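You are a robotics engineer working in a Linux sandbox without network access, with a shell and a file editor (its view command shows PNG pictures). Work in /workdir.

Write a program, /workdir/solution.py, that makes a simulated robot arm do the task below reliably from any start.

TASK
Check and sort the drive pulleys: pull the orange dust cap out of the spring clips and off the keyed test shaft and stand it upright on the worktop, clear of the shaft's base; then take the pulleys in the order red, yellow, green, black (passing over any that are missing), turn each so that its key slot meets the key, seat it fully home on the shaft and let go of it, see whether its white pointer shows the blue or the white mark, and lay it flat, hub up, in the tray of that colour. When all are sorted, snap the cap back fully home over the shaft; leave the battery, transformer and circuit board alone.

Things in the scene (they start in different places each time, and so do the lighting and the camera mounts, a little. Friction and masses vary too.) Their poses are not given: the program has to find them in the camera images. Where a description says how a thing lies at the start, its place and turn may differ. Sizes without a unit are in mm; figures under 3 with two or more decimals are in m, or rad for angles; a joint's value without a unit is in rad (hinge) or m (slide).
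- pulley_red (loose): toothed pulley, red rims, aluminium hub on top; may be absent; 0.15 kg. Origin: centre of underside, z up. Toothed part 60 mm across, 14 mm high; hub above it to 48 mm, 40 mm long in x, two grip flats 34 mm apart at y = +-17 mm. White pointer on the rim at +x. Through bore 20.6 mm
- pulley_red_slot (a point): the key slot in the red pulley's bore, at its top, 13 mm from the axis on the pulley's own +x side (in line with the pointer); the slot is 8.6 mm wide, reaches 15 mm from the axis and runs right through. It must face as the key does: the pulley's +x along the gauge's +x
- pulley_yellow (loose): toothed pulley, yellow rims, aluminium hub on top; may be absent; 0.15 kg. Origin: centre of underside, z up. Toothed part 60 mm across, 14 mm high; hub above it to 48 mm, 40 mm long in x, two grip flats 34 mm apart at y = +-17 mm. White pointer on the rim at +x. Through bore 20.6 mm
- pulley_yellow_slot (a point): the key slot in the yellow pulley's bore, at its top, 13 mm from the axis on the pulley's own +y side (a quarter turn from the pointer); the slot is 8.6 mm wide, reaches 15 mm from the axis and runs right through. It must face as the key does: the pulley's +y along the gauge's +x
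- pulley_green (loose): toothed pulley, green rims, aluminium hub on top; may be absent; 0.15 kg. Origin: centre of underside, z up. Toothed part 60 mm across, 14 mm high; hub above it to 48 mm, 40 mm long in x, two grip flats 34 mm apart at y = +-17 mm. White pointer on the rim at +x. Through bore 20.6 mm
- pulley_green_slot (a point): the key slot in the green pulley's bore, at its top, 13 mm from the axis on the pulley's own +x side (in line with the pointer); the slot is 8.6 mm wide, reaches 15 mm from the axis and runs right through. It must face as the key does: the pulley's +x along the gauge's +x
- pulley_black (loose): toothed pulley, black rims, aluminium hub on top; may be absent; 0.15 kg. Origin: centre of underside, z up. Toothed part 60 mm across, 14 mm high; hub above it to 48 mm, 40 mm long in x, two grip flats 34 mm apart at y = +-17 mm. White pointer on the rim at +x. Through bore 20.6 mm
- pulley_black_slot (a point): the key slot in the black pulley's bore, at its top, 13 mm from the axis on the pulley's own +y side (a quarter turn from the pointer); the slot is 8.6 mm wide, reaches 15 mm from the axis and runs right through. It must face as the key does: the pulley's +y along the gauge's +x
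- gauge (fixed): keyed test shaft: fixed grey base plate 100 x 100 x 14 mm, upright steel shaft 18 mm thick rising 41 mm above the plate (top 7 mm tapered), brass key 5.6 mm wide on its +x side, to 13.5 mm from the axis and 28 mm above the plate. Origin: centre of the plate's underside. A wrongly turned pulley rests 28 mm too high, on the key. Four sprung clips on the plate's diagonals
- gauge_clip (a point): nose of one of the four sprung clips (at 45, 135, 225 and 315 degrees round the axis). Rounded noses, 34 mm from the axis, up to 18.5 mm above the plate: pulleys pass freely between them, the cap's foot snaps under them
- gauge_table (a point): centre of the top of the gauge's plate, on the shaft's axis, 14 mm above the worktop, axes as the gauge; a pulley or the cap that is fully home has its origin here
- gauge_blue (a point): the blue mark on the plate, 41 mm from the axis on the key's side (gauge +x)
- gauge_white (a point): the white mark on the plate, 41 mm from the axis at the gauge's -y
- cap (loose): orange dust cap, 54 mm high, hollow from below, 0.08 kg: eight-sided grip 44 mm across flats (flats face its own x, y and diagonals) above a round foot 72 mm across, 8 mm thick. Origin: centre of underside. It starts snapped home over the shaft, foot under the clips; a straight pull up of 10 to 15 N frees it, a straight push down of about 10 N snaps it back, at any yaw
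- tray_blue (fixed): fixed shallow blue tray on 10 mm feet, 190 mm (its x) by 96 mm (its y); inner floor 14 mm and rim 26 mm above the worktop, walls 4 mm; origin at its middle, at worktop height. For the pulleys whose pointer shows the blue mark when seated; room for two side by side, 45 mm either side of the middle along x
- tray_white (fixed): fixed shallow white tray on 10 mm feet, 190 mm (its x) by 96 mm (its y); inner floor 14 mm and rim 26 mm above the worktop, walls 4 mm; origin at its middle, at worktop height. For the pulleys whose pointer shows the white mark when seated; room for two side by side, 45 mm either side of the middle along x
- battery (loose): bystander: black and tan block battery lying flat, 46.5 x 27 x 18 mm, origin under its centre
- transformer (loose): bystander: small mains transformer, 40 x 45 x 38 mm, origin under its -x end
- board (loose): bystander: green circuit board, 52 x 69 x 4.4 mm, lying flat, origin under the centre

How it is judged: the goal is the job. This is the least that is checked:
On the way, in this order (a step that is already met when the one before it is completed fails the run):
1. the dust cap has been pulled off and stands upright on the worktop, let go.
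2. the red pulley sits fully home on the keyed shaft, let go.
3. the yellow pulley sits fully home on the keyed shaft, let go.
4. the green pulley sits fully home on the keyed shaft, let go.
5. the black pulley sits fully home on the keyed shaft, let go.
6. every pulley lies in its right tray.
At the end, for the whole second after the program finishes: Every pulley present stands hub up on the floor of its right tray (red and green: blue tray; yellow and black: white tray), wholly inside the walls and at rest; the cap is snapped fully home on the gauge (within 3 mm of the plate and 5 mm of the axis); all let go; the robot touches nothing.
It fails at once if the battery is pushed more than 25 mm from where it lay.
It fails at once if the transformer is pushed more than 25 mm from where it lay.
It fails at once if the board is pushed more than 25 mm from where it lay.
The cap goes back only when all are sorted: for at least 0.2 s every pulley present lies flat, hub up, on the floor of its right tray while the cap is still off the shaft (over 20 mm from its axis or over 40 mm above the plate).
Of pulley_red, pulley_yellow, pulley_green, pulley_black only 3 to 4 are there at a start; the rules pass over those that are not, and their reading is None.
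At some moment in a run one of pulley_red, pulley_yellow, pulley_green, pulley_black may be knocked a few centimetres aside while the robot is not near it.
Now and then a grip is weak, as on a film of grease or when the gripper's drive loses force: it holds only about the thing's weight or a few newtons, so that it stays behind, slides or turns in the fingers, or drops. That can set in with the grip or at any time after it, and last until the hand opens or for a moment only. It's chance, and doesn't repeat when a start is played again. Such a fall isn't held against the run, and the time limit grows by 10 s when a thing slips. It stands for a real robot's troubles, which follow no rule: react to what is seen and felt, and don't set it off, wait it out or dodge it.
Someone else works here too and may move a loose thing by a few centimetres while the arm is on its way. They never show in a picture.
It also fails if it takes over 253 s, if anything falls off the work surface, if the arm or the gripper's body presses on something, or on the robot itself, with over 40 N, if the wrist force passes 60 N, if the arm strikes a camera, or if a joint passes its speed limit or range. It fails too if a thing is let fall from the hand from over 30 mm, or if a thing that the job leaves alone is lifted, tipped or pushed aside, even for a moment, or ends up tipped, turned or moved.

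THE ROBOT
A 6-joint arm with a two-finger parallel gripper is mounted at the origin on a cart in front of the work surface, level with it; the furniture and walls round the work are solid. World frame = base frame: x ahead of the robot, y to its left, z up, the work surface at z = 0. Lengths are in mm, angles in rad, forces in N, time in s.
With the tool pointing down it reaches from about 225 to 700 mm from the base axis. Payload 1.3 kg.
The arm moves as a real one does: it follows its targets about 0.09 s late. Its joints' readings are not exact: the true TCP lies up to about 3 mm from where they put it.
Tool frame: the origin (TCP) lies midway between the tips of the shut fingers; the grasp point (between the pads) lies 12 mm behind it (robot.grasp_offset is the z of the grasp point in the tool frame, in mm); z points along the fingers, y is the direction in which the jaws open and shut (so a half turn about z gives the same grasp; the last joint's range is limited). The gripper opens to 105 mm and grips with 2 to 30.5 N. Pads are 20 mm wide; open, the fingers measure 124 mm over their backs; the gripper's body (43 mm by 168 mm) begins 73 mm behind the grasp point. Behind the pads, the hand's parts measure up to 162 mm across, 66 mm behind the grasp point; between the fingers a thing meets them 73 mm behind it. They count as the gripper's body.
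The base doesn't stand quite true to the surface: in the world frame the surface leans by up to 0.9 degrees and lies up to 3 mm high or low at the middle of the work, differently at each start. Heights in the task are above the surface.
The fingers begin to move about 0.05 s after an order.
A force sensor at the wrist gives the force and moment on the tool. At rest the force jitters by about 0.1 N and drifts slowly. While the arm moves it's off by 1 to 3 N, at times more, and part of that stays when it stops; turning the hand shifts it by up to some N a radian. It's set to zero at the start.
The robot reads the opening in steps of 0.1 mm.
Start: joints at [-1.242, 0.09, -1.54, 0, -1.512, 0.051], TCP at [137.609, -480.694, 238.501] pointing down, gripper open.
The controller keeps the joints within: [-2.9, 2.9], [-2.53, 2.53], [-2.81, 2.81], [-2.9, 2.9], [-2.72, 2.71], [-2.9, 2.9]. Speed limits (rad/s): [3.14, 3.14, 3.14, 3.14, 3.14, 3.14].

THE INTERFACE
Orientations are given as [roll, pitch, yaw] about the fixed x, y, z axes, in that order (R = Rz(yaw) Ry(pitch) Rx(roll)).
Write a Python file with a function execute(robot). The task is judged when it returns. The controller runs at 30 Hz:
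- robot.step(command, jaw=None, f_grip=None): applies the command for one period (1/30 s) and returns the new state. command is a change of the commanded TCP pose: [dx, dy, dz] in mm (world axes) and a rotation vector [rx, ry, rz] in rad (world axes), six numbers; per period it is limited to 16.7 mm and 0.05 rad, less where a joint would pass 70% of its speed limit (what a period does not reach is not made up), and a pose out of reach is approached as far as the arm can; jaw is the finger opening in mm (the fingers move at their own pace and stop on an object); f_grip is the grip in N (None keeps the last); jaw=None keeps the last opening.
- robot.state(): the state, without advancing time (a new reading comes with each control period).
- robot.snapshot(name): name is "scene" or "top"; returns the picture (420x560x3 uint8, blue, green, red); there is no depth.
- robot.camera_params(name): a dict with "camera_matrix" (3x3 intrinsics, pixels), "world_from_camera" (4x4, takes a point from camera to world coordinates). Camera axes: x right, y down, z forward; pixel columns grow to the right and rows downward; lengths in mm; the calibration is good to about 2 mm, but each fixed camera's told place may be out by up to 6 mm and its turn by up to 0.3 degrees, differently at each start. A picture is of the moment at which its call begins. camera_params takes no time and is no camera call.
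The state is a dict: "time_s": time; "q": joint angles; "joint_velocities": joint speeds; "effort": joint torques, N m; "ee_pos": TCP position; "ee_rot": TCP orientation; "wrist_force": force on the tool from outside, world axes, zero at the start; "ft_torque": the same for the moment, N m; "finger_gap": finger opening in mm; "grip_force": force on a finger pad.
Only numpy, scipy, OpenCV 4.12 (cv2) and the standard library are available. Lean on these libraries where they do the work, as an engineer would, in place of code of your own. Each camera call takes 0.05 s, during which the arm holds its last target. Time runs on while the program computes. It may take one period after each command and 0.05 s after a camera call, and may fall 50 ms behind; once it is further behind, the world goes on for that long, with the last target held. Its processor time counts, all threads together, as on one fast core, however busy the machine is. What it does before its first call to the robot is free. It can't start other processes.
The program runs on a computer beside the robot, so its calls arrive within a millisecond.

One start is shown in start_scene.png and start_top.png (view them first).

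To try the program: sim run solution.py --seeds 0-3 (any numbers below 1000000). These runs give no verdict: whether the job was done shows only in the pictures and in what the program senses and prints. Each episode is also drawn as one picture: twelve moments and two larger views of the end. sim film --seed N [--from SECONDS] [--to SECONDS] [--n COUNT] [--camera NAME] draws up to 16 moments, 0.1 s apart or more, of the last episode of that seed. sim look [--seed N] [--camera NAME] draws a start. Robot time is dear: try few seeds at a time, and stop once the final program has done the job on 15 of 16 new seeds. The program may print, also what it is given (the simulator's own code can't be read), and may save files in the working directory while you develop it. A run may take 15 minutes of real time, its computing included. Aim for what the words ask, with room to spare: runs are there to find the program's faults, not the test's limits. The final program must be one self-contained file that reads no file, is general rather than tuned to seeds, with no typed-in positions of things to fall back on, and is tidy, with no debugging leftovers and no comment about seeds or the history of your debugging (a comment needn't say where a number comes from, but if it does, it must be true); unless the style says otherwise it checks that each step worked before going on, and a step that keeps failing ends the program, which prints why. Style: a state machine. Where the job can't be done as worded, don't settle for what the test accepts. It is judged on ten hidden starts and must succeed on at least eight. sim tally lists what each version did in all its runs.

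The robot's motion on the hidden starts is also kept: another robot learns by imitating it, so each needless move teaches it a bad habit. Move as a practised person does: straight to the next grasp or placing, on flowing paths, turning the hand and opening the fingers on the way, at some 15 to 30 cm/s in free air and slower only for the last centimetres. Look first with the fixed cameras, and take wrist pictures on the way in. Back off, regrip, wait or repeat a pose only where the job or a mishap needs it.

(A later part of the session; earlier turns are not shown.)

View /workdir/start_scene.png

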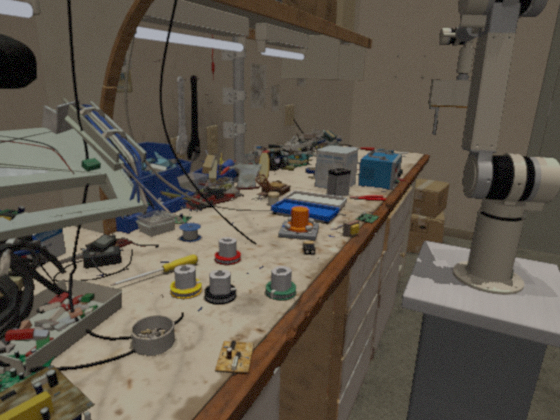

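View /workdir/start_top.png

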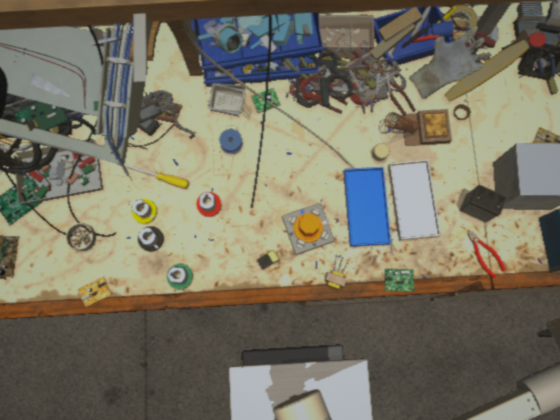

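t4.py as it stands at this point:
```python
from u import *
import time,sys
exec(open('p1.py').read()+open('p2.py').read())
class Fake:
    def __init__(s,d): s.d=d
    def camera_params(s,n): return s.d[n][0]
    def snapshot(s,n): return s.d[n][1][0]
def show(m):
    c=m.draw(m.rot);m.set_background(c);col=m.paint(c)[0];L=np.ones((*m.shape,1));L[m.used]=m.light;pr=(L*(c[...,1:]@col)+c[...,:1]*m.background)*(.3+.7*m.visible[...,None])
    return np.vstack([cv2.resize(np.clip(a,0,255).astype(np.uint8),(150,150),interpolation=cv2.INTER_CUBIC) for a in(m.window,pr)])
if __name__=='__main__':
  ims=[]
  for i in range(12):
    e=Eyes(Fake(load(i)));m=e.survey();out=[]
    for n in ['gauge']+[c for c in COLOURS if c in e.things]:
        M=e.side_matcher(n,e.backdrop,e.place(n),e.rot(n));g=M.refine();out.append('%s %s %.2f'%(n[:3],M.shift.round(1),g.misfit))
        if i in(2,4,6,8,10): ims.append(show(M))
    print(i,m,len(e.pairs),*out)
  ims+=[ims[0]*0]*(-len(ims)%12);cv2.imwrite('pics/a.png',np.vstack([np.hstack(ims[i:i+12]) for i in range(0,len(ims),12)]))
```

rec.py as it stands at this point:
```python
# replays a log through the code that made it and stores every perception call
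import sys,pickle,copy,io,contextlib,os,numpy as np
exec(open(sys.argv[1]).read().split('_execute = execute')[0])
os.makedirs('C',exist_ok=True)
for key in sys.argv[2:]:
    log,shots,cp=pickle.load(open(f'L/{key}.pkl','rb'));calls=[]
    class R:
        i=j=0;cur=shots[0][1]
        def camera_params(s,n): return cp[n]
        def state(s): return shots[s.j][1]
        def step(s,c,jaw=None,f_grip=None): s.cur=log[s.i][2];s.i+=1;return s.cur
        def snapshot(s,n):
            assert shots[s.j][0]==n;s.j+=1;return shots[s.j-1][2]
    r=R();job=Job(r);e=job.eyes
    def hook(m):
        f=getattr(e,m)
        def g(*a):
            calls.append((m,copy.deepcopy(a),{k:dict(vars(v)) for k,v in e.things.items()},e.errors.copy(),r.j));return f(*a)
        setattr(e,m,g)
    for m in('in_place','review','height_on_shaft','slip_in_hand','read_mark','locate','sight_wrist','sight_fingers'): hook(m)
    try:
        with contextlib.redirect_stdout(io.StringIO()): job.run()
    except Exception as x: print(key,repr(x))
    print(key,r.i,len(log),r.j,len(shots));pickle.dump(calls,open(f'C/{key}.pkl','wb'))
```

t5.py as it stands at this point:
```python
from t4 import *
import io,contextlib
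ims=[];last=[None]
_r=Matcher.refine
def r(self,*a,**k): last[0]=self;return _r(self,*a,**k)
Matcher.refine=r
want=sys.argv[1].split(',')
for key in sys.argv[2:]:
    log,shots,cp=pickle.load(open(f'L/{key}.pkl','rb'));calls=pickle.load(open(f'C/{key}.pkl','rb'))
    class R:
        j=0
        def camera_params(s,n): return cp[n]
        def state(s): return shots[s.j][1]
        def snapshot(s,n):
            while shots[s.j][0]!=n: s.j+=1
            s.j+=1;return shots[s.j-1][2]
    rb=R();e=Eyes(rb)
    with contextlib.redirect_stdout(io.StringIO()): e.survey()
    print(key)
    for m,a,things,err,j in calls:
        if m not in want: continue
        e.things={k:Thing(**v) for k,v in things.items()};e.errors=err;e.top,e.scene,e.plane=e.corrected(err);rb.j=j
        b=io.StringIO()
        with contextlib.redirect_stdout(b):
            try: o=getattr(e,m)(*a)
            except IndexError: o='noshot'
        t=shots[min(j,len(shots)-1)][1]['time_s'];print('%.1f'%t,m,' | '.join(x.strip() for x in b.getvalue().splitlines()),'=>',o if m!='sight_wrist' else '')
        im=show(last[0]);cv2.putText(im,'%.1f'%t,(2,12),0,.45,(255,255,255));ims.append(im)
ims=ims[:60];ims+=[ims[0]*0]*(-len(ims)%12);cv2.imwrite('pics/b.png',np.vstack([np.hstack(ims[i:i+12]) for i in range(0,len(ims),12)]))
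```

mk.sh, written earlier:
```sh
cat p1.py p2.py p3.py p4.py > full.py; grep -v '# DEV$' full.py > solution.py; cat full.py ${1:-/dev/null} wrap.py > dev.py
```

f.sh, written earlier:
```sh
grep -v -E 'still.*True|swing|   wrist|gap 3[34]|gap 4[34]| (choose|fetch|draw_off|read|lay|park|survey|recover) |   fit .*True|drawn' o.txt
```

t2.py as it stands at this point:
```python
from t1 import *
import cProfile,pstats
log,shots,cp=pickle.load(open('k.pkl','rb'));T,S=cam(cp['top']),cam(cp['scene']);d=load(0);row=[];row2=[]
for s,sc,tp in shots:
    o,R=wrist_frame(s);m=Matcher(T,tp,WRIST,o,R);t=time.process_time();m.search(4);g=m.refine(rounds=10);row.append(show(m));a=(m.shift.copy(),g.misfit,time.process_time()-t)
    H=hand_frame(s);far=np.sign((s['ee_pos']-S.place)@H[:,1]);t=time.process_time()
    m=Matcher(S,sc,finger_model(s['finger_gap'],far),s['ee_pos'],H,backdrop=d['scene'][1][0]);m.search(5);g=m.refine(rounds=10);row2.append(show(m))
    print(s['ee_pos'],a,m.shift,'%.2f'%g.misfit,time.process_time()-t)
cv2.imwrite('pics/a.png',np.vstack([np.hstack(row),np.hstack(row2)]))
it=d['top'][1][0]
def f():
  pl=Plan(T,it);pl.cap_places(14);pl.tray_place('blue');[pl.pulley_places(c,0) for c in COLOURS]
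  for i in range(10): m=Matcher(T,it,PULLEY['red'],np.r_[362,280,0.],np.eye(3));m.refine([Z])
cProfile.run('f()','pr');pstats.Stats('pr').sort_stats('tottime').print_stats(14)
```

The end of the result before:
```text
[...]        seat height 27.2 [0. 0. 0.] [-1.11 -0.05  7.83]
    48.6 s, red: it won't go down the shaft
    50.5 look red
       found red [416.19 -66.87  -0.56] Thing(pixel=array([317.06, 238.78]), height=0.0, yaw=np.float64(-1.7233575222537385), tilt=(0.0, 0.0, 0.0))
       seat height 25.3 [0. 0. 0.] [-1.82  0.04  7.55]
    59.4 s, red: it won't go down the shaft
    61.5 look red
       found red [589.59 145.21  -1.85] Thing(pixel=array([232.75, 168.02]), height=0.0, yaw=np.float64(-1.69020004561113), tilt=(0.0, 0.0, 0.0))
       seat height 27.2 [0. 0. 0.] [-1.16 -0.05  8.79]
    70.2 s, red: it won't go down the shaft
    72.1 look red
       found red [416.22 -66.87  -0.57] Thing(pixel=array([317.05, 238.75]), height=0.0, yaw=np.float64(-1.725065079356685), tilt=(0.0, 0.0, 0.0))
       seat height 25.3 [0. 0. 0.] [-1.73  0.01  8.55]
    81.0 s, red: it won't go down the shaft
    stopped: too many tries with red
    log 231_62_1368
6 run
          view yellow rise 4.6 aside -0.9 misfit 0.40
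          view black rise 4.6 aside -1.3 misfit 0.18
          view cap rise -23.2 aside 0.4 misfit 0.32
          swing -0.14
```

```bash
cd /workdir; export OPENBLAS_NUM_THREADS=1; cat > t7.py <<'E'
from t4 import *
import glob,io,contextlib
def starts():
    for f in sorted(glob.glob('L/*.pkl')):
        log,shots,cp=pickle.load(open(f,'rb'));yield f[2:-4],{n:(cp[n],[im]) for n,s,im in shots[:2]}
if __name__=='__main__':
  o=[]
  for k,d in starts():
    e=Eyes(Fake(d))
    with contextlib.redirect_stdout(io.StringIO()): m=e.survey()
    g=e.place('gauge');print(k,m,'%.2f'%e.things['gauge'].yaw,len(e.pairs),[n for n in COLOURS if n in e.things])
    im=cv2.resize(cv2.getRectSubPix(d['top'][1][0],(64,64),tuple(e.top.project(g+14*Z))),(256,256),interpolation=cv2.INTER_CUBIC);y=e.things['gauge'].yaw
    cv2.line(im,(128,128),(int(128-50*np.sin(y)),int(128-50*np.cos(y))),(255,0,0),2);cv2.putText(im,k,(2,12),0,.45,(0,0,0));o.append(im)
  o+=[o[0]*0]*(-len(o)%6);cv2.imwrite('pics/a.png',np.vstack([np.hstack(o[i:i+6]) for i in range(0,len(o),6)]))
E
python3 t7.py; python3 rec.py dev.py 219_29_1348 251_44_1383 244_43_1377; python3 t5.py read_mark 219_29_1348;  grep -A300 'seed 24: ran' o.txt | grep -B8 -A3 'seat height -1.8'
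```

View /workdir/pics/a.png

View /workdir/pics/b.png

```text
210_27_1369 [] -0.18 5 ['red', 'yellow', 'green', 'black']
210_56_1372 [] 1.25 5 ['red', 'yellow', 'green', 'black']
215_33_1361 [] 0.07 5 ['red', 'yellow', 'green', 'black']
216_25_1371 [] -0.33 5 ['red', 'yellow', 'green', 'black']
216_53_1363 [] -0.33 5 ['red', 'yellow', 'green', 'black']
219_29_1348 [] 0.01 4 ['red', 'green', 'black']
221_47_1369 [] 0.22 5 ['red', 'yellow', 'green', 'black']
225_39_1340 [] -0.22 5 ['red', 'yellow', 'green', 'black']
228_64_1366 [] 1.60 4 ['red', 'yellow', 'green', 'black']
231_62_1368 [] -1.67 4 ['red', 'green', 'black']
234_46_1351 [] -0.39 5 ['red', 'yellow', 'green', 'black']
237_33_1378 [] -0.28 5 ['red', 'yellow', 'green', 'black']
244_43_1377 [] 0.12 5 ['red', 'yellow', 'green', 'black']
247_48_1345 [] -0.34 4 ['red', 'yellow', 'green']
250_48_1346 [] 0.28 4 ['red', 'yellow', 'green', 'black']
251_44_1383 [] -0.33 5 ['red', 'yellow', 'green', 'black']
219_29_1348 1402 1402 33 33
251_44_1383 1675 1675 36 36
244_43_1377 1703 1703 36 36
219_29_1348
14.0 read_mark read red [0.25 0.34] 0.32 angle 0.04 False => None
15.2 read_mark read red [0.15 0.24] 0.14 angle 0.03 True => blue
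27.1 read_mark read green [0.25 0.77] 0.20 angle 0.00 True => blue
38.2 read_mark read black [0.47 0.61] 0.10 angle -1.58 True => white
          side green [-0.  -0.2] 0.22
          wrist [-0.11  0.08] 0.22
          still red 0.07 0.41 0.02 True
          still cap 0.15 0.75 0.00 True
       gap 33.9 29.930504858493805
    22.7 seat green
          view green rise -3.0 aside 1.4 misfit 0.66
          swing 0.04
       seat height -1.8 [0. 0. 0.] [-0.04  0.1  -0.75]
    26.2 read green
          read green [0.25 0.77] 0.20 angle 0.00 True
    green pulley shows the blue mark
```

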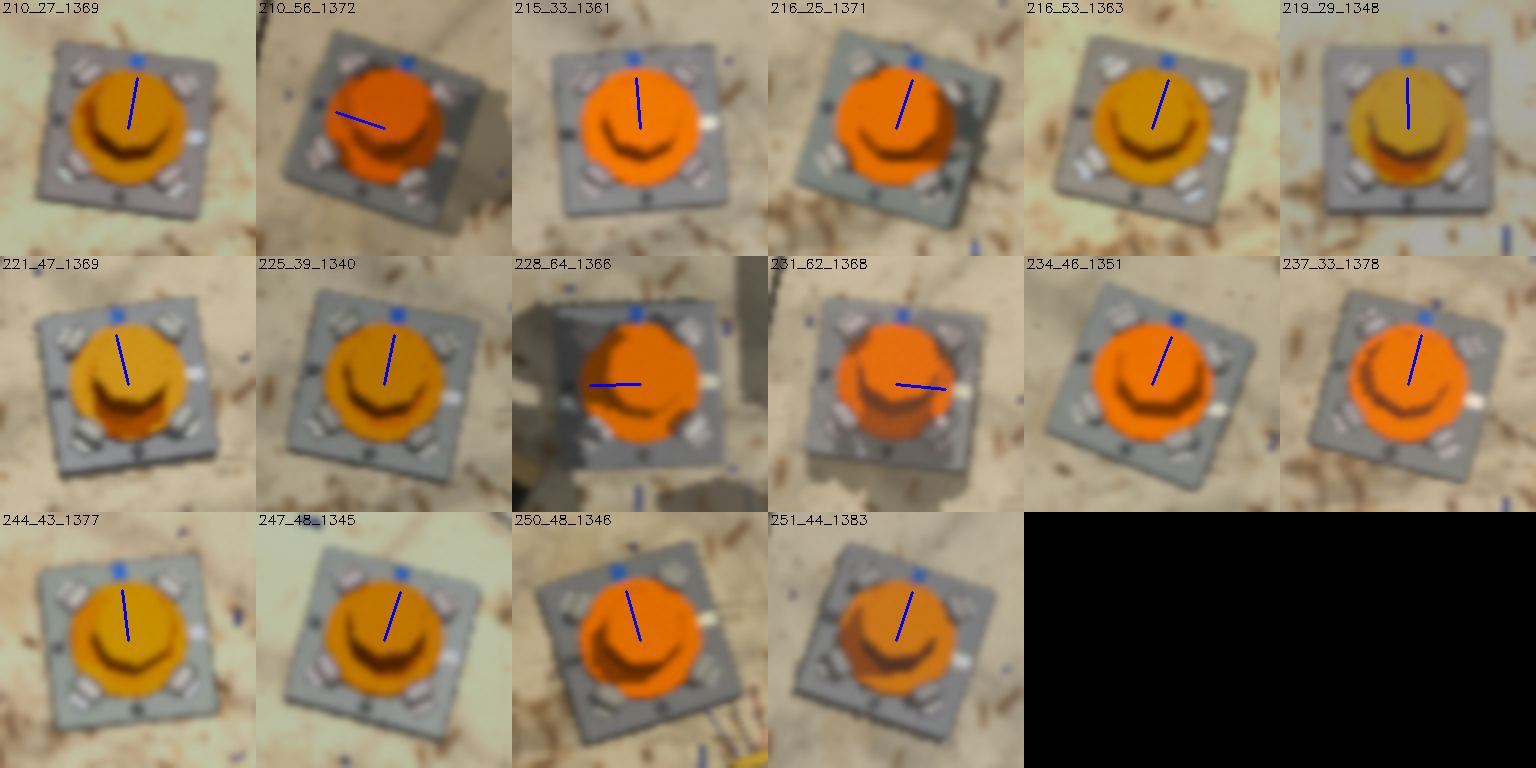

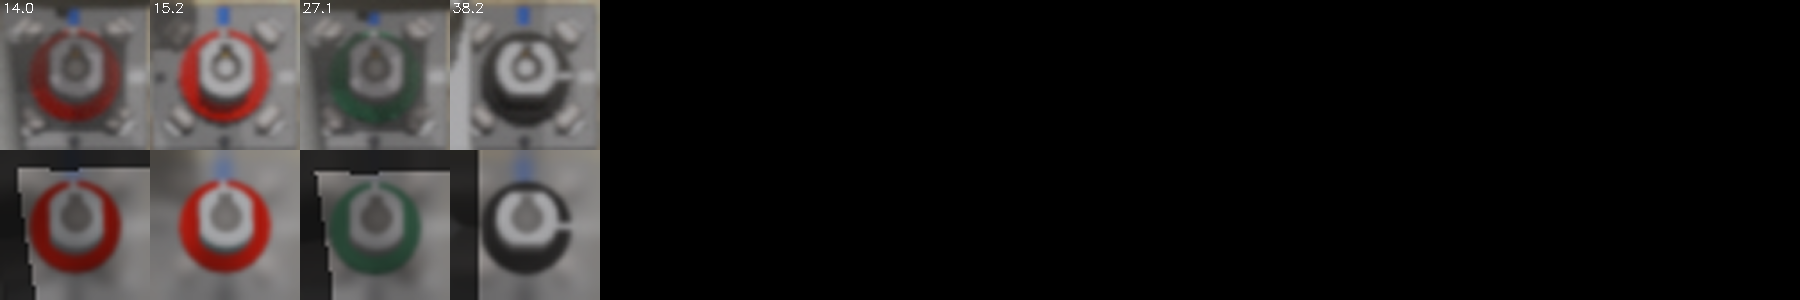

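```bash
cd /workdir; cat p1.py p2.py
```

```bash
cd /workdir; cat p3.py; cat mk.sh f.sh t7.py t4.py
```

```bash
cd /workdir; cat p4.py
```

```text
"""Check and sort the drive pulleys.

A state machine (Job) drives the arm (Arm) from what the two fixed cameras show (Eyes).
Things are located by drawing small solid models into the pictures and moving them until they
match. The cameras are registered to the arm, during the run, from pictures of its wrist and
fingers. Lengths are in mm, angles in rad, forces in N.
"""
from collections import Counter, deque
from dataclasses import dataclass

import cv2
import numpy as np
from scipy import fft
from scipy.optimize import least_squares
from scipy.spatial.transform import Rotation

cv2.setNumThreads(1)

# ---------------------------------------------------------------- the task's things

COLOURS = ("red", "yellow", "green", "black")
SLOT_ANGLE = {"red": 0.0, "yellow": np.pi / 2, "green": 0.0, "black": np.pi / 2}
MARK_ANGLE = {"blue": 0.0, "white": -np.pi / 2}
PLATE_TOP = 14.0
SHAFT_HEIGHT = 41.0
KEY_HEIGHT = 28.0
TRAY_FLOOR = 14.0
TRAY_PITCH = 45.0

# ---------------------------------------------------------------- the arm's geometry

SHOULDER_HEIGHT = 223.41
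UPPER_ARM = 328.72
FOREARM = 470.52
SHOULDER_OFFSET = 10.0
WRIST_OFFSET = 35.23
WRIST_TO_TCP = 284.4
LAST_JOINT_RANGE = 2.84

X, Y, Z = np.eye(3)


def wrap(angle, period=2 * np.pi):
    return (angle + period / 2) % period - period / 2


def heading(angle):
    return np.array([np.cos(angle), np.sin(angle), 0.0])


def turn(rotvec):
    return cv2.Rodrigues(np.asarray(rotvec, float))[0]


def yaw_of(rot):
    return np.arctan2(rot[1, 0] - rot[0, 1], rot[0, 0] + rot[1, 1])


def lean_and_yaw(rot):
    """Split a turn into a yaw and the lean, as a rotation vector, that follows it."""
    lean = Rotation.align_vectors([rot[:, 2]], [Z])[0].as_rotvec()
    return lean, yaw_of(turn(lean).T @ rot)


def limit(vector, size):
    length = np.linalg.norm(vector)
    return vector if length <= size else vector * (size / length)


def hand_frame(state):
    """The hand's axes turned z-up: x across the pads, y along the jaws, z out of the wrist."""
    return Rotation.from_euler("xyz", state["ee_rot"]).as_matrix() * [1, -1, -1]


def wrist_frame(state):
    """Where the forearm's axis meets the wrist's hinge, and axes with z along that hinge."""
    q = state["q"]
    forearm = Rotation.from_euler("ZYZ", [q[0], q[1] - q[2], q[3]]).as_matrix()
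    centre = state["ee_pos"] + WRIST_TO_TCP * hand_frame(state)[:, 2]
    return centre + WRIST_OFFSET * forearm[:, 1], forearm[:, [2, 0, 1]]


def bearing(point):
    """The first joint's angle with the tool pointing down over this point."""
    return np.arctan2(point[1], point[0]) + np.arcsin((WRIST_OFFSET - SHOULDER_OFFSET) / np.hypot(*point[:2]))


def within_range(point, yaw):
    """Can the last joint give the hand this yaw over this point?"""
    return abs(bearing(point) - yaw) < LAST_JOINT_RANGE


def block(origin, rot, x, y, z):
    return origin + np.array([[a, b, c] for a in x for b in y for c in z]) @ rot.T


def arm_blocks(tcp, hand, gap):
    """Boxes that enclose the two fingers, the hand, its stem, the wrist and the forearm."""
    centre = tcp + WRIST_TO_TCP * hand[:, 2]
    out = heading(bearing(centre))
    hinge = np.cross(Z, out)
    reach, rise = centre @ out, centre[2] - SHOULDER_HEIGHT
    span = np.hypot(reach, rise)
    slope = np.arctan2(rise, reach) - np.arccos(min((span ** 2 + FOREARM ** 2 - UPPER_ARM ** 2)
                                                    / (2 * span * FOREARM), 1))
    forearm = np.cos(slope) * out + np.sin(slope) * Z
    wrist = (centre + WRIST_OFFSET * hinge, np.c_[forearm, np.cross(hinge, forearm), hinge])
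    return [block(tcp, hand, (-10.5, 10.5), (gap / 2, gap / 2 + 10), (-1, 80)),
            block(tcp, hand, (-10.5, 10.5), (-gap / 2 - 10, -gap / 2), (-1, 80)),
            block(tcp, hand, (-22, 22), (-85, 85), (76, 160)),
            block(tcp, hand, (-22, 22), (-22, 22), (160, 305)),
            block(*wrist, (-30, 23), (-23, 23), (-45, 46)),
            block(*wrist, (-FOREARM, 0), (-26, 26), (-26, 26))]


# ---------------------------------------------------------------- solid models

def circle(radius, count=20, phase=0.0):
    angles = phase + np.arange(count) * 2 * np.pi / count
    return radius * np.c_[np.cos(angles), np.sin(angles)]


def rectangle(x0, x1, y0, y1):
    return np.array([[x0, y0], [x1, y0], [x1, y1], [x0, y1]], float)


def at_height(outline, z):
    return np.c_[outline, np.full(len(outline), float(z))]


# Paints whose brightness depends on how they face the light: (paint of like hue, shade, firmness).
SHADED = {"hub": ("top", 0.65, 0.15), "teeth": ("top", 0.4, 0.15), "bore": ("top", 0.5, 0.15),
          "rim side": ("rim", 0.7, 0.4), "grip": ("top", 0.65, 0.3), "foot side": ("top", 0.7, 0.3),
          "hollow": ("top", 0.4, 0.15), "edge": ("plate", 0.6, 0.15), "clip": ("plate", 1.0, 0.05)}


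class Model:
    """Convex patches, in the order in which to paint them from above.

    Patches of one paint share a colour, which is not known beforehand.
    """

    def __init__(self):
        self.points = np.zeros((0, 3))
        self.patches = []
        self.paints = ["background"]

    def add(self, paint, points, solid=False):
        if paint not in self.paints:
            self.paints.append(paint)
        start = len(self.points)
        self.points = np.vstack([self.points, points])
        self.patches.append((slice(start, len(self.points)), self.paints.index(paint), solid))

    def palette(self, colours):
        """Every paint's expected colour, and how firmly, from the measured colours of the upper faces."""
        rules = [SHADED.get(paint.rstrip(" 0123456789") if paint[-1].isdigit() else paint, (paint, 1.0, 2.0))
                 for paint in self.paints[1:]]
        return (np.array([colours[source] * shade for source, shade, _ in rules]),
                np.array([firmness for _, _, firmness in rules]))

    def face(self, paint, outline, z):
        self.add(paint, at_height(outline, z))

    def solid(self, paint, outline, z0, z1):
        self.add(paint, np.vstack([at_height(outline, z0), at_height(outline, z1)]), True)

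    def walls(self, paint, outline, z0, z1, shades):
        """The sides of a prism, in so many separately lit groups."""
        for a, b in zip(outline, np.roll(outline, -1, 0)):
            facing = np.arctan2(a[0] - b[0], b[1] - a[1])
            group = int(round(facing / (2 * np.pi) * shades)) % shades
            self.add(f"{paint} {group}", [[*a, z0], [*b, z0], [*b, z1], [*a, z1]])


def pulley_model(slot_angle):
    model = Model()
    model.face("bore", circle(10.3, 14)[::-1], 0)
    model.face("rim", circle(30)[::-1], 0)
    model.solid("rim side", circle(30), 0, 3)
    model.solid("teeth", circle(28.5), 3, 11)
    model.solid("rim side", circle(30), 11, 14)
    model.face("rim", circle(30), 14)
    model.face("top", rectangle(19, 30, -2, 2), 14.3)
    model.add("top", [[30, -2, 9], [30, 2, 9], [30, 2, 14.3], [30, -2, 14.3]])
    arc = np.linspace(-1, 1, 7) * np.arcsin(17 / 20)
    hub = 20 * np.c_[np.cos(arc), np.sin(arc)]
    hub = np.vstack([hub, -hub])
    model.walls("hub", hub, 14, 48, 4)
    model.face("top", hub, 48)
    model.face("bore", circle(10.3, 14), 48)
    model.face("bore", rectangle(0, 15, -4.3, 4.3) @ turn(slot_angle * Z)[:2, :2].T, 48)
    return model


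def cap_model():
    model = Model()
    grip = circle(22 / np.cos(np.pi / 8), 8, np.pi / 8)
    model.face("hollow", circle(18)[::-1], 0)
    model.face("top", circle(36, 24)[::-1], 0)
    model.solid("foot side", circle(36, 24), 0, 8)
    model.face("top", circle(36, 24), 8)
    model.walls("grip", grip, 8, 54, 8)
    model.face("top", grip, 54)
    return model


def gauge_model():
    """The gauge with the cap on it, the cap's grip drawn round because its turn is its own."""
    model = Model()
    plate = rectangle(-50, 50, -50, 50)
    model.walls("edge", plate, 0, PLATE_TOP, 4)
    model.face("plate", plate, PLATE_TOP)
    model.face("blue", rectangle(37, 45, -3.5, 3.5), PLATE_TOP)
    model.face("white", rectangle(-3, 3, -46, -36), PLATE_TOP)
    model.solid("foot side", circle(36, 24), PLATE_TOP, PLATE_TOP + 8)
    model.face("top", circle(36, 24), PLATE_TOP + 8)
    for k in range(4):
        clip = rectangle(35, 48, -7, 7) @ turn((k + 0.5) * np.pi / 2 * Z)[:2, :2].T
        model.solid(f"clip {k}", clip, PLATE_TOP, PLATE_TOP + 17)
    model.walls("grip", circle(23, 16, np.pi / 16), PLATE_TOP + 8, PLATE_TOP + 54, 4)
    model.face("top", circle(23, 16), PLATE_TOP + 54)
    return model


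def tray_model():
    model = Model()
    outside = rectangle(-95, 95, -48, 48)
    model.walls("wall", outside, 10, 26, 4)
    model.face("floor", outside, 26)
    inside = rectangle(-91, 91, -44, 44)
    model.walls("lining", inside[::-1], TRAY_FLOOR, 26, 4)
    return model


def wrist_model():
    """The wrist's motor: a pale can and two black rings, either side of the forearm's blade."""
    model = Model()
    for paint, radius, z0, z1 in (("ring", 21.5, -19, -6), ("blade", 23, -6, 6),
                                  ("ring", 20.5, 6, 20.5), ("can", 20.5, 20.5, 44)):
        outline = circle(radius, 24)
        for a, b in zip(outline, np.roll(outline, -1, 0)):
            model.add(paint, [[*a, z0], [*b, z0], [*b, z1], [*a, z1]])
    return model


def finger_model(gap, far_side):
    """Both fingers in the hand's frame; the pad of the one on far_side faces the camera."""
    model = Model()
    for side in (far_side, -far_side):
        inner, outer = sorted((side * gap / 2, side * (gap / 2 + 3)))
        back0, back1 = sorted((side * (gap / 2 + 3), side * (gap / 2 + 9.5)))
        pad = ("pad", rectangle(-10, 10, inner, outer), 1, 44.5)
        back = (f"finger {side}", rectangle(-10, 10, back0, back1), 1, 66)
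        for part in (back, pad) if side == far_side else (pad, back):
            model.solid(*part)
    return model


PULLEY = {colour: pulley_model(SLOT_ANGLE[colour]) for colour in COLOURS}
CAP, GAUGE, TRAY, WRIST = cap_model(), gauge_model(), tray_model(), wrist_model()


# ---------------------------------------------------------------- cameras and model fitting

class Camera:
    def __init__(self, matrix, rot, place):
        self.matrix, self.rot, self.place = matrix, rot, place

    def nudged(self, change):
        return Camera(self.matrix, turn(change[3:]) @ self.rot, self.place + change[:3])

    def project(self, points):
        image = (points - self.place) @ (self.rot @ self.matrix.T)
        return image[..., :2] / image[..., 2:]

    def ray(self, pixels):
        flat = (pixels - self.matrix[:2, 2]) / np.diag(self.matrix)[:2]
        return flat @ self.rot[:, :2].T + self.rot[:, 2]

    def at_height(self, pixels, z):
        ray = self.ray(pixels)
        return self.place + ray * ((z - self.place[2]) / ray[..., 2])[..., None]


@dataclass
class Match:
    pixel: np.ndarray   # where the model's origin lies in the picture
    rot: np.ndarray
    misfit: float       # share of the contrast in and round the model that it leaves unexplained
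    mismatch: float     # how unlike the model, hue above all, the picture is inside its outline
    colours: dict


class Matcher:
    """Fits one model to a window of one picture, solving for the paints' colours as it goes."""
    FINE = 4
    BLUR = 0.75
    SHADOW_BLUR = 2.2

    def __init__(self, camera, picture, model, origin, rot, hidden=(), palette=None, backdrop=None, margin=7):
        self.camera, self.model, self.origin, self.rot = camera, model, origin, rot
        self.shift, self.palette, self.light = np.zeros(2), palette, 1.0
        outline = camera.project(origin + model.points @ rot.T)
        size = picture.shape[1::-1]
        self.corner = np.clip(np.floor(outline.min(0)) - margin, 0, np.subtract(size, 8)).astype(int)
        x0, y0 = self.corner
        x1, y1 = np.clip(np.ceil(outline.max(0)) + margin + 1, self.corner + 8, size).astype(int)
        self.window = picture[y0:y1, x0:x1].astype(np.float32)
        self.backdrop = None if backdrop is None else backdrop[y0:y1, x0:x1].astype(np.float32)
        self.shape = self.window.shape[:2]
        rows, columns = (np.arange(n * self.FINE) // self.FINE for n in self.shape)
        self.bins = (rows[:, None] * self.shape[1] + columns) * len(model.paints)
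        visible = np.ones(self.shape, np.uint8)
        for points in hidden:
            hull = cv2.convexHull(np.round(camera.project(points) - self.corner).astype(np.int32))
            cv2.fillConvexPoly(visible, hull, 0)
        self.visible = cv2.erode(visible, np.ones((3, 3), np.uint8))

    def draw(self, rot):
        """The share of every pixel that each paint covers."""
        pixels = self.camera.project(self.origin + self.model.points @ rot.T)
        pixels = (pixels + self.shift - self.corner + 0.5) * self.FINE - 0.5
        pixels = np.round(pixels * 16).astype(np.int32)
        canvas = np.zeros(self.bins.shape, np.uint8)
        from_above = (self.camera.place - self.origin) @ rot[:, 2] > 0
        for span, paint, solid in self.model.patches[::1 if from_above else -1]:
            if solid:
                cv2.fillConvexPoly(canvas, cv2.convexHull(pixels[span]), paint, shift=4)
            elif cv2.contourArea(pixels[span], True) < 0:
                cv2.fillConvexPoly(canvas, pixels[span], paint, shift=4)
        count = len(self.model.paints)
        cover = np.bincount((self.bins + canvas).ravel(), minlength=self.visible.size * count)
        cover = cover.reshape(*self.shape, count).astype(np.float32) / self.FINE ** 2
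        return cv2.GaussianBlur(cover, (5, 5), self.BLUR)

    def set_background(self, cover):
        near = cv2.dilate((cover[..., 0] < 0.8).astype(np.uint8), np.ones((3, 3), np.uint8))
        self.used = (near & self.visible).astype(bool)
        self.background = self.backdrop
        if self.backdrop is None:
            outside = (1.0 - near).astype(np.float32)[..., None] * self.visible[..., None] + 1e-6
            spread = cv2.GaussianBlur(np.dstack([self.window * outside, outside]), (0, 0), 2.0)
            self.background = spread[..., :3] / spread[..., 3:]

    def paint(self, cover):
        """Best colours for a drawing, with the errors left and each pixel's robust weight.

        With a palette the colours are held near it, and a smooth field of light takes up shadows.
        """
        cover = cover[self.used]
        wanted = self.window[self.used] - cover[:, :1] * self.background[self.used]
        shares, weight = cover[:, 1:], np.ones((len(cover), 1), np.float32)
        prior, firmness = np.full((shares.shape[1], 3), 80.0), np.full(shares.shape[1], 0.02)
        if self.palette:
            prior, firmness = self.palette[0], 0.2 + self.palette[1] * shares.sum(0)
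        colours, sums = prior, np.zeros((*self.shape, 2), np.float32)
        for _ in range(2):
            if self.palette:
                drawn = shares @ colours
                sums[self.used] = np.c_[(wanted * drawn).sum(1), (drawn * drawn).sum(1)] * weight
< truncated lines 362-766 >
...me, self.backdrop, self.place(name), self.rot(name), margin=10)
                if not self.pairs:
                    matcher.search(range(-6, 7, 3), range(-6, 7, 2))
                matcher.refine()
                matcher.palette, matcher.light = None, 1.0
                match = matcher.refine()
                if match.misfit < 0.25 or name == "gauge":
                    pairs.append((self.things[name].pixel, match.pixel, 0.0))
                    if matcher.visible.mean() > 0.85:
                        self.learn_colours("scene", name, match)
            self.pairs = pairs
            self.calibrate()

    def find_cap_turn(self, picture):
        place = self.place("cap")
        matchers = [Matcher(self.top, picture, CAP, place, np.eye(3)),
                    Matcher(self.scene, self.backdrop, CAP, place, np.eye(3), self.in_front("cap", place))]
        self.things["cap"].yaw = best_turn(matchers, np.arange(15) * np.pi / 60)

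    # ---- loose things

    def support(self, point):
        """Height of what lies under this point: a tray's floor, the gauge's plate or the worktop."""
        for name, half in (("blue tray", (95, 48)), ("white tray", (95, 48)), ("gauge", (50, 50))):
            if name in self.things and np.all(np.abs((point - self.place(name)) @ self.rot(name))[:2] < half):
                return PLATE_TOP if name == "gauge" else TRAY_FLOOR
        return 0.0

    def fit_from_above(self, name, picture, xy, hidden=()):
        """Fit an upright pulley or the cap near xy, and note its pose. Returns whether it is there."""
        height = self.support(self.on_worktop(xy))
        matcher = self.top_matcher(name, picture, self.on_worktop(xy, height), turn(self.lean()), hidden)
        if matcher.refine(rounds=4).misfit > 0.5:
            return False
        angles = np.arange(12) * np.pi / 48 if name == "cap" else np.arange(20) * np.pi / 10
        matcher.rot = matcher.rot @ turn(best_turn([matcher], angles) * Z)
        match = matcher.refine([] if name == "cap" else [Z])
        print("      fit", name, xy, "%.2f" % match.misfit, self.looks_like(name, matcher, match))  # DEV
        if not self.looks_like(name, matcher, match):
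            return False
        self.things[name] = Thing(match.pixel, height, yaw_of(match.rot))
        if not matcher.palette:
            self.learn_colours("top", name, match)
        return True

    def looks_like(self, name, matcher, match):
        """Is this a good fit, and are the picture's own colours under it the thing's?"""
        if match.misfit > 0.3:
            return False
        seen = matcher.seen_colours()
        if name == "cap":
            return bool(is_colour(seen["top"] * self.gain, "orange"))
        rim, top, bore = (seen[paint] * self.gain for paint in ("rim", "top", "bore"))
        return bool(is_colour(rim, name)) and top[0] > 60 and top[0] > 1.05 * bore[0]

    def find(self, name, plan, hidden=()):
        places = plan.cap_places() if name == "cap" else plan.pulley_places(name)
        return any(self.fit_from_above(name, plan.picture, xy, hidden) for xy in places)

    def still_there(self, name, picture, hidden):
        """Does this top picture show the thing where it was last seen or left?"""
        matcher = self.top_matcher(name, picture, self.place(name), self.rot(name), hidden)
        match = matcher.refine([] if name == "cap" else [Z], rounds=4)
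        moved = np.linalg.norm(matcher.shift)
        turned = abs(wrap(yaw_of(match.rot) - self.things[name].yaw))
        print("      still", name, "%.2f %.2f %.2f" % (match.misfit, moved, turned), self.looks_like(name, matcher, match))  # DEV
        return self.looks_like(name, matcher, match) and moved < 1.3 and turned < 0.12

    def review(self, names, picture, state):
        """Bring these things up to date from a top picture. Returns those hidden and those lost."""
        blocks, plan, hidden, lost = arm_outline(state), Plan(self.top, picture, self.gain), [], []
        for name in names:
            if not self.still_there(name, picture, blocks):
                if covered(self.top, blocks, self.place(name) + at_height(circle(28, 8), 20)) > 0.2:
                    hidden.append(name)
                elif not self.find(name, plan, blocks):
                    lost.append(name)
        return hidden, lost

    def in_place(self, name):
        """Does the scene camera show the thing where it should be?"""
        picture, state = self.shoot("scene")
        place = self.place(name)
        matcher = self.side_matcher(name, picture, place, self.rot(name), state, 10)
        matcher.search((-4, 0, 4), range(-6, 7, 2))
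        match = matcher.refine()
        print("      side", name, matcher.shift.round(1), round(match.mismatch, 2))  # DEV
        return match.mismatch < 0.95 and np.linalg.norm(matcher.shift) < 1.3

    def sideways_view(self, name, picture, state, place, rot, heights, axes=()):
        """Fit a thing in the scene picture that may be higher or lower than place.

        Returns the match, how much higher it is, and how far it is out sideways.
        """
        up = self.scene.project(place + Z) - self.scene.project(place)
        rows = sorted({round(h * up[1]) for h in heights})
        matcher = self.side_matcher(name, picture, place, rot, state, 5 + np.abs(rows).max())
        matcher.search([0], rows)
        match = matcher.refine(axes)
        rise, aside = matcher.shift @ np.array([up, (up[1], -up[0])]).T / (up @ up)
        print("      view", name, "rise %.1f aside %.1f misfit %.2f" % (rise, aside, match.mismatch))  # DEV
        return match, rise, aside

    def height_on_shaft(self, name):
        """How far above fully home the thing on the shaft is; None if it is not seen there."""
        picture, state = self.shoot("scene")
        home = self.place("gauge") + PLATE_TOP * Z
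        match, rise, aside = self.sideways_view(name, picture, state, home, self.rot(name), range(0, 44, 4))
        return rise if match.mismatch < 1.1 and abs(aside) < 6 else None

    def slip_in_hand(self, name, offset, rot):
        """How the held thing has shifted, in the hand's frame, and whether it has swung there."""
        picture, state = self.shoot("scene")
        hand = hand_frame(state)
        place = state["ee_pos"] + hand @ offset
        match, rise, aside = self.sideways_view(name, picture, state, place, hand @ rot, range(-24, 8, 4),
                                                [hand[:, 1]])
        if match.mismatch > 1.1:
            return np.zeros(3), False
        swing = Rotation.from_matrix(hand.T @ match.rot @ rot.T).as_rotvec()[1]
        print("      swing %.2f" % swing)  # DEV
        across = np.cross(Z, place - self.scene.place)
        shift = 0.7 * aside * across / np.linalg.norm(across) + (rise if abs(rise) > 4.5 else 0.0) * Z
        return shift @ hand, abs(swing) > 0.22 or abs(aside) > 5

    def read_mark(self, name):
        """The mark at which the seated pulley's pointer is seen; None if at neither."""
        picture, state = self.shoot("top")
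        home, gauge = self.place("gauge") + PLATE_TOP * Z, self.rot("gauge")
        matcher = self.top_matcher(name, picture, home, gauge, arm_outline(state))
        matcher.refine(rounds=3)
        matcher.rot = gauge @ turn(best_turn([matcher], np.arange(16) * np.pi / 8) * Z)
        match = matcher.refine([Z])
        angle = yaw_of(gauge.T @ match.rot)
        print("      read", name, matcher.shift.round(2), "%.2f angle %.2f" % (match.misfit, angle), self.looks_like(name, matcher, match))  # DEV
        if self.looks_like(name, matcher, match) and np.linalg.norm(matcher.shift) < 2:
            for mark, mark_angle in MARK_ANGLE.items():
                if abs(wrap(angle - mark_angle)) < 0.35:
                    if abs(wrap(yaw_of(match.rot) - self.things[name].yaw)) > 0.08:
                        self.things[name].yaw = yaw_of(match.rot)
                    return mark
        return None

    def locate(self, name, near):
        """Find a thing that has been moved or dropped, however it lies. Returns whether it was found."""
        (above, state), (side, _) = self.shoot("top"), self.shoot("scene")
        blocks, plan, before = arm_outline(state), Plan(self.top, above, self.gain), self.things[name]

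        def fit(place, rot, rounds):
            """The whole pose from both pictures, starting at the best height on the top camera's ray."""
            ray = (self.top.place - place) / (self.top.place - place)[2]
            sides = [self.side_matcher(name, side, place + h * ray, rot, state, 10) for h in range(-4, 46, 4)]
            best = min(sides, key=lambda matcher: matcher.search([0], [0]))
            matchers = [self.top_matcher(name, above, best.origin, rot, blocks, 10), best]
            place, rot, matches = fit_together(matchers, rounds)
            print("      pose", place, rot[:, 2], np.array([m.mismatch for m in matches]), round(matches[0].misfit, 2))  # DEV
            return matches[0].mismatch + 0.5 * matches[1].mismatch, place, rot, matches[0].misfit

        if self.find(name, plan, blocks) or self.fit_from_above(name, above, self.place("gauge"), blocks):
            poses = [fit(self.place(name), self.rot(name), 8)]
            height = poses[0][1][2] - self.level(self.plane, poses[0][1])
            if poses[0][2][2, 2] > np.cos(0.12) and abs(height - self.things[name].height) < 6:
                return True
        else:
            taken = [self.place(other) for other in (*COLOURS, "cap") if other in self.things and other != name]
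            patches = plan.newcomers("orange" if name == "cap" else name, self.first_plan, near, taken)
            guesses = [guess for xy in patches if covered(self.top, blocks, at_height(xy + circle(25, 8), 20)) < 0.3
                       for guess in self.guess_poses(name, above, xy, blocks)]
            poses = [fit(place, rot, 12) for _, place, rot in sorted(guesses, key=lambda guess: guess[0])[:4]]
        self.things[name] = before
        if not poses:
            return False
        mismatch, place, rot, misfit = min(poses, key=lambda pose: pose[0])
        if misfit > 0.3 or mismatch > 1.65:
            return False
        lean, yaw = lean_and_yaw(rot)
        tilt = lean - self.lean()
        self.things[name] = Thing(self.top.project(place), place[2] - self.level(self.plane, place), yaw,
                                  tuple(tilt) if np.linalg.norm(tilt) > 0.08 else Thing.tilt)
        return True

    def guess_poses(self, name, picture, xy, hidden):
        """Ways in which a thing whose colour is seen at xy might lean or lie, with their misfits."""
        centre = self.on_worktop(xy, 20)
        pixel, floor = self.top.project(centre), centre[2] - 20 + self.support(centre)
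        for tilt in (0.35, 0.8, 1.87):
            for direction in np.arange(12) * np.pi / 6:
                rot = turn(tilt * heading(direction))
                middle = (22 if name == "cap" else 8) * rot[:, 2]
                lowest = (model_of(name).points @ rot[2]).min()
                place = self.top.at_height(pixel, np.asarray(floor - lowest + middle[2])) - middle
                matcher = self.top_matcher(name, picture, place, rot, hidden, 10)
                match = matcher.refine(rounds=4)
                if match.misfit < 0.6:
                    angles = np.arange(1) if name == "cap" else np.arange(8) * np.pi / 4
                    yield (match.misfit, self.top.at_height(match.pixel, place[2]),
                           rot @ turn(best_turn([matcher], angles) * Z))

    def on_shaft(self, name):
        return np.linalg.norm((self.place(name) - self.place("gauge"))[:2]) < 12 and not self.is_toppled(name)

    def is_toppled(self, name):
        return np.linalg.norm(self.things[name].tilt) > 1.0

    def viewpoint(self, tcp, yaw, gap, centre, radius):
        """The hand's place, nearest to tcp, at which the arm leaves this disc in the top camera's view."""
        disc = centre + at_height(np.vstack([circle(radius, 12), circle(radius / 2, 4)]), 0)
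        hand, sides = turn(yaw * Z), [self.place(name)[1] for name in self.things]
        for distance in range(0, 500, 10 if radius < 50 else 25):
            for step in circle(distance, 16):
                place = tcp + (*step, 0)
                if 300 < np.hypot(*place[:2]) < 670 and place[0] > 300 and min(sides) < place[1] < max(*sides, centre[1] + 110) \
                        and within_range(place, yaw) and not covered(self.top, arm_blocks(place, hand, gap), disc):
                    return place
        return tcp

    # ---- the arm as a calibration target

    def sight_wrist(self):
        """Register the top camera on the wrist. Returns the picture and the arm's state in it."""
        picture, state = self.shoot("top")
        point, axes = wrist_frame(state)
        matcher = Matcher(self.top, picture, WRIST, point, axes, margin=9)
        if not self.landmarks["top"]:
            matcher.search(range(-6, 7, 3), range(-6, 7, 3))
        match = matcher.refine(rounds=8)
        print("      wrist", matcher.shift.round(2), round(match.misfit, 2))  # DEV
        if match.misfit < 0.35:
            self.landmarks["top"].append((point, match.pixel))
            self.calibrate()
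        return picture, state

    def sight_fingers(self):
        """Register the scene camera on the fingers."""
        picture, state = self.shoot("scene")
        point, hand = state["ee_pos"], hand_frame(state)
        model = finger_model(state["finger_gap"], np.sign((point - self.scene.place) @ hand[:, 1]))
        matcher = Matcher(self.scene, picture, model, point, hand, backdrop=self.backdrop)
        match = matcher.refine(rounds=8)
        print("      fingers", matcher.shift.round(2), round(match.misfit, 2))  # DEV
        if match.misfit < 0.4 and np.linalg.norm(matcher.shift) < 4:
            self.landmarks["scene"].append((point, match.pixel))
            self.calibrate()

    def free_spot(self, name, near):
        """The bare spot for this thing that is nearest, yet clear of all else and of the view of the gauge."""
        cost = self.clutter + np.linalg.norm(GRID - near[:2], axis=-1)
        cost += 5 * (RADIUS - 650).clip(0) + 5 * (330 - RADIUS).clip(0)
        for other in self.things.keys() - {name}:
            local = np.abs((GRID - self.place(other)[:2]) @ self.rot(other)[:2, :2])
            half = (95, 48) if other.endswith("tray") else (50, 50) if other == "gauge" else (0, 0)
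            cost += 8 * ((68 if any(half) else 120) - np.hypot(*(local - half).clip(0).T).T).clip(0)
        from_gauge, toward = GRID - self.place("gauge")[:2], (self.scene.place - self.place("gauge"))[:2]
        across = np.abs(from_gauge @ (toward[1], -toward[0])) / np.linalg.norm(toward)
        cost += (75 - across).clip(0) * (from_gauge @ toward > 0)
        return GRID[np.unravel_index(cost.argmin(), cost.shape)]
```

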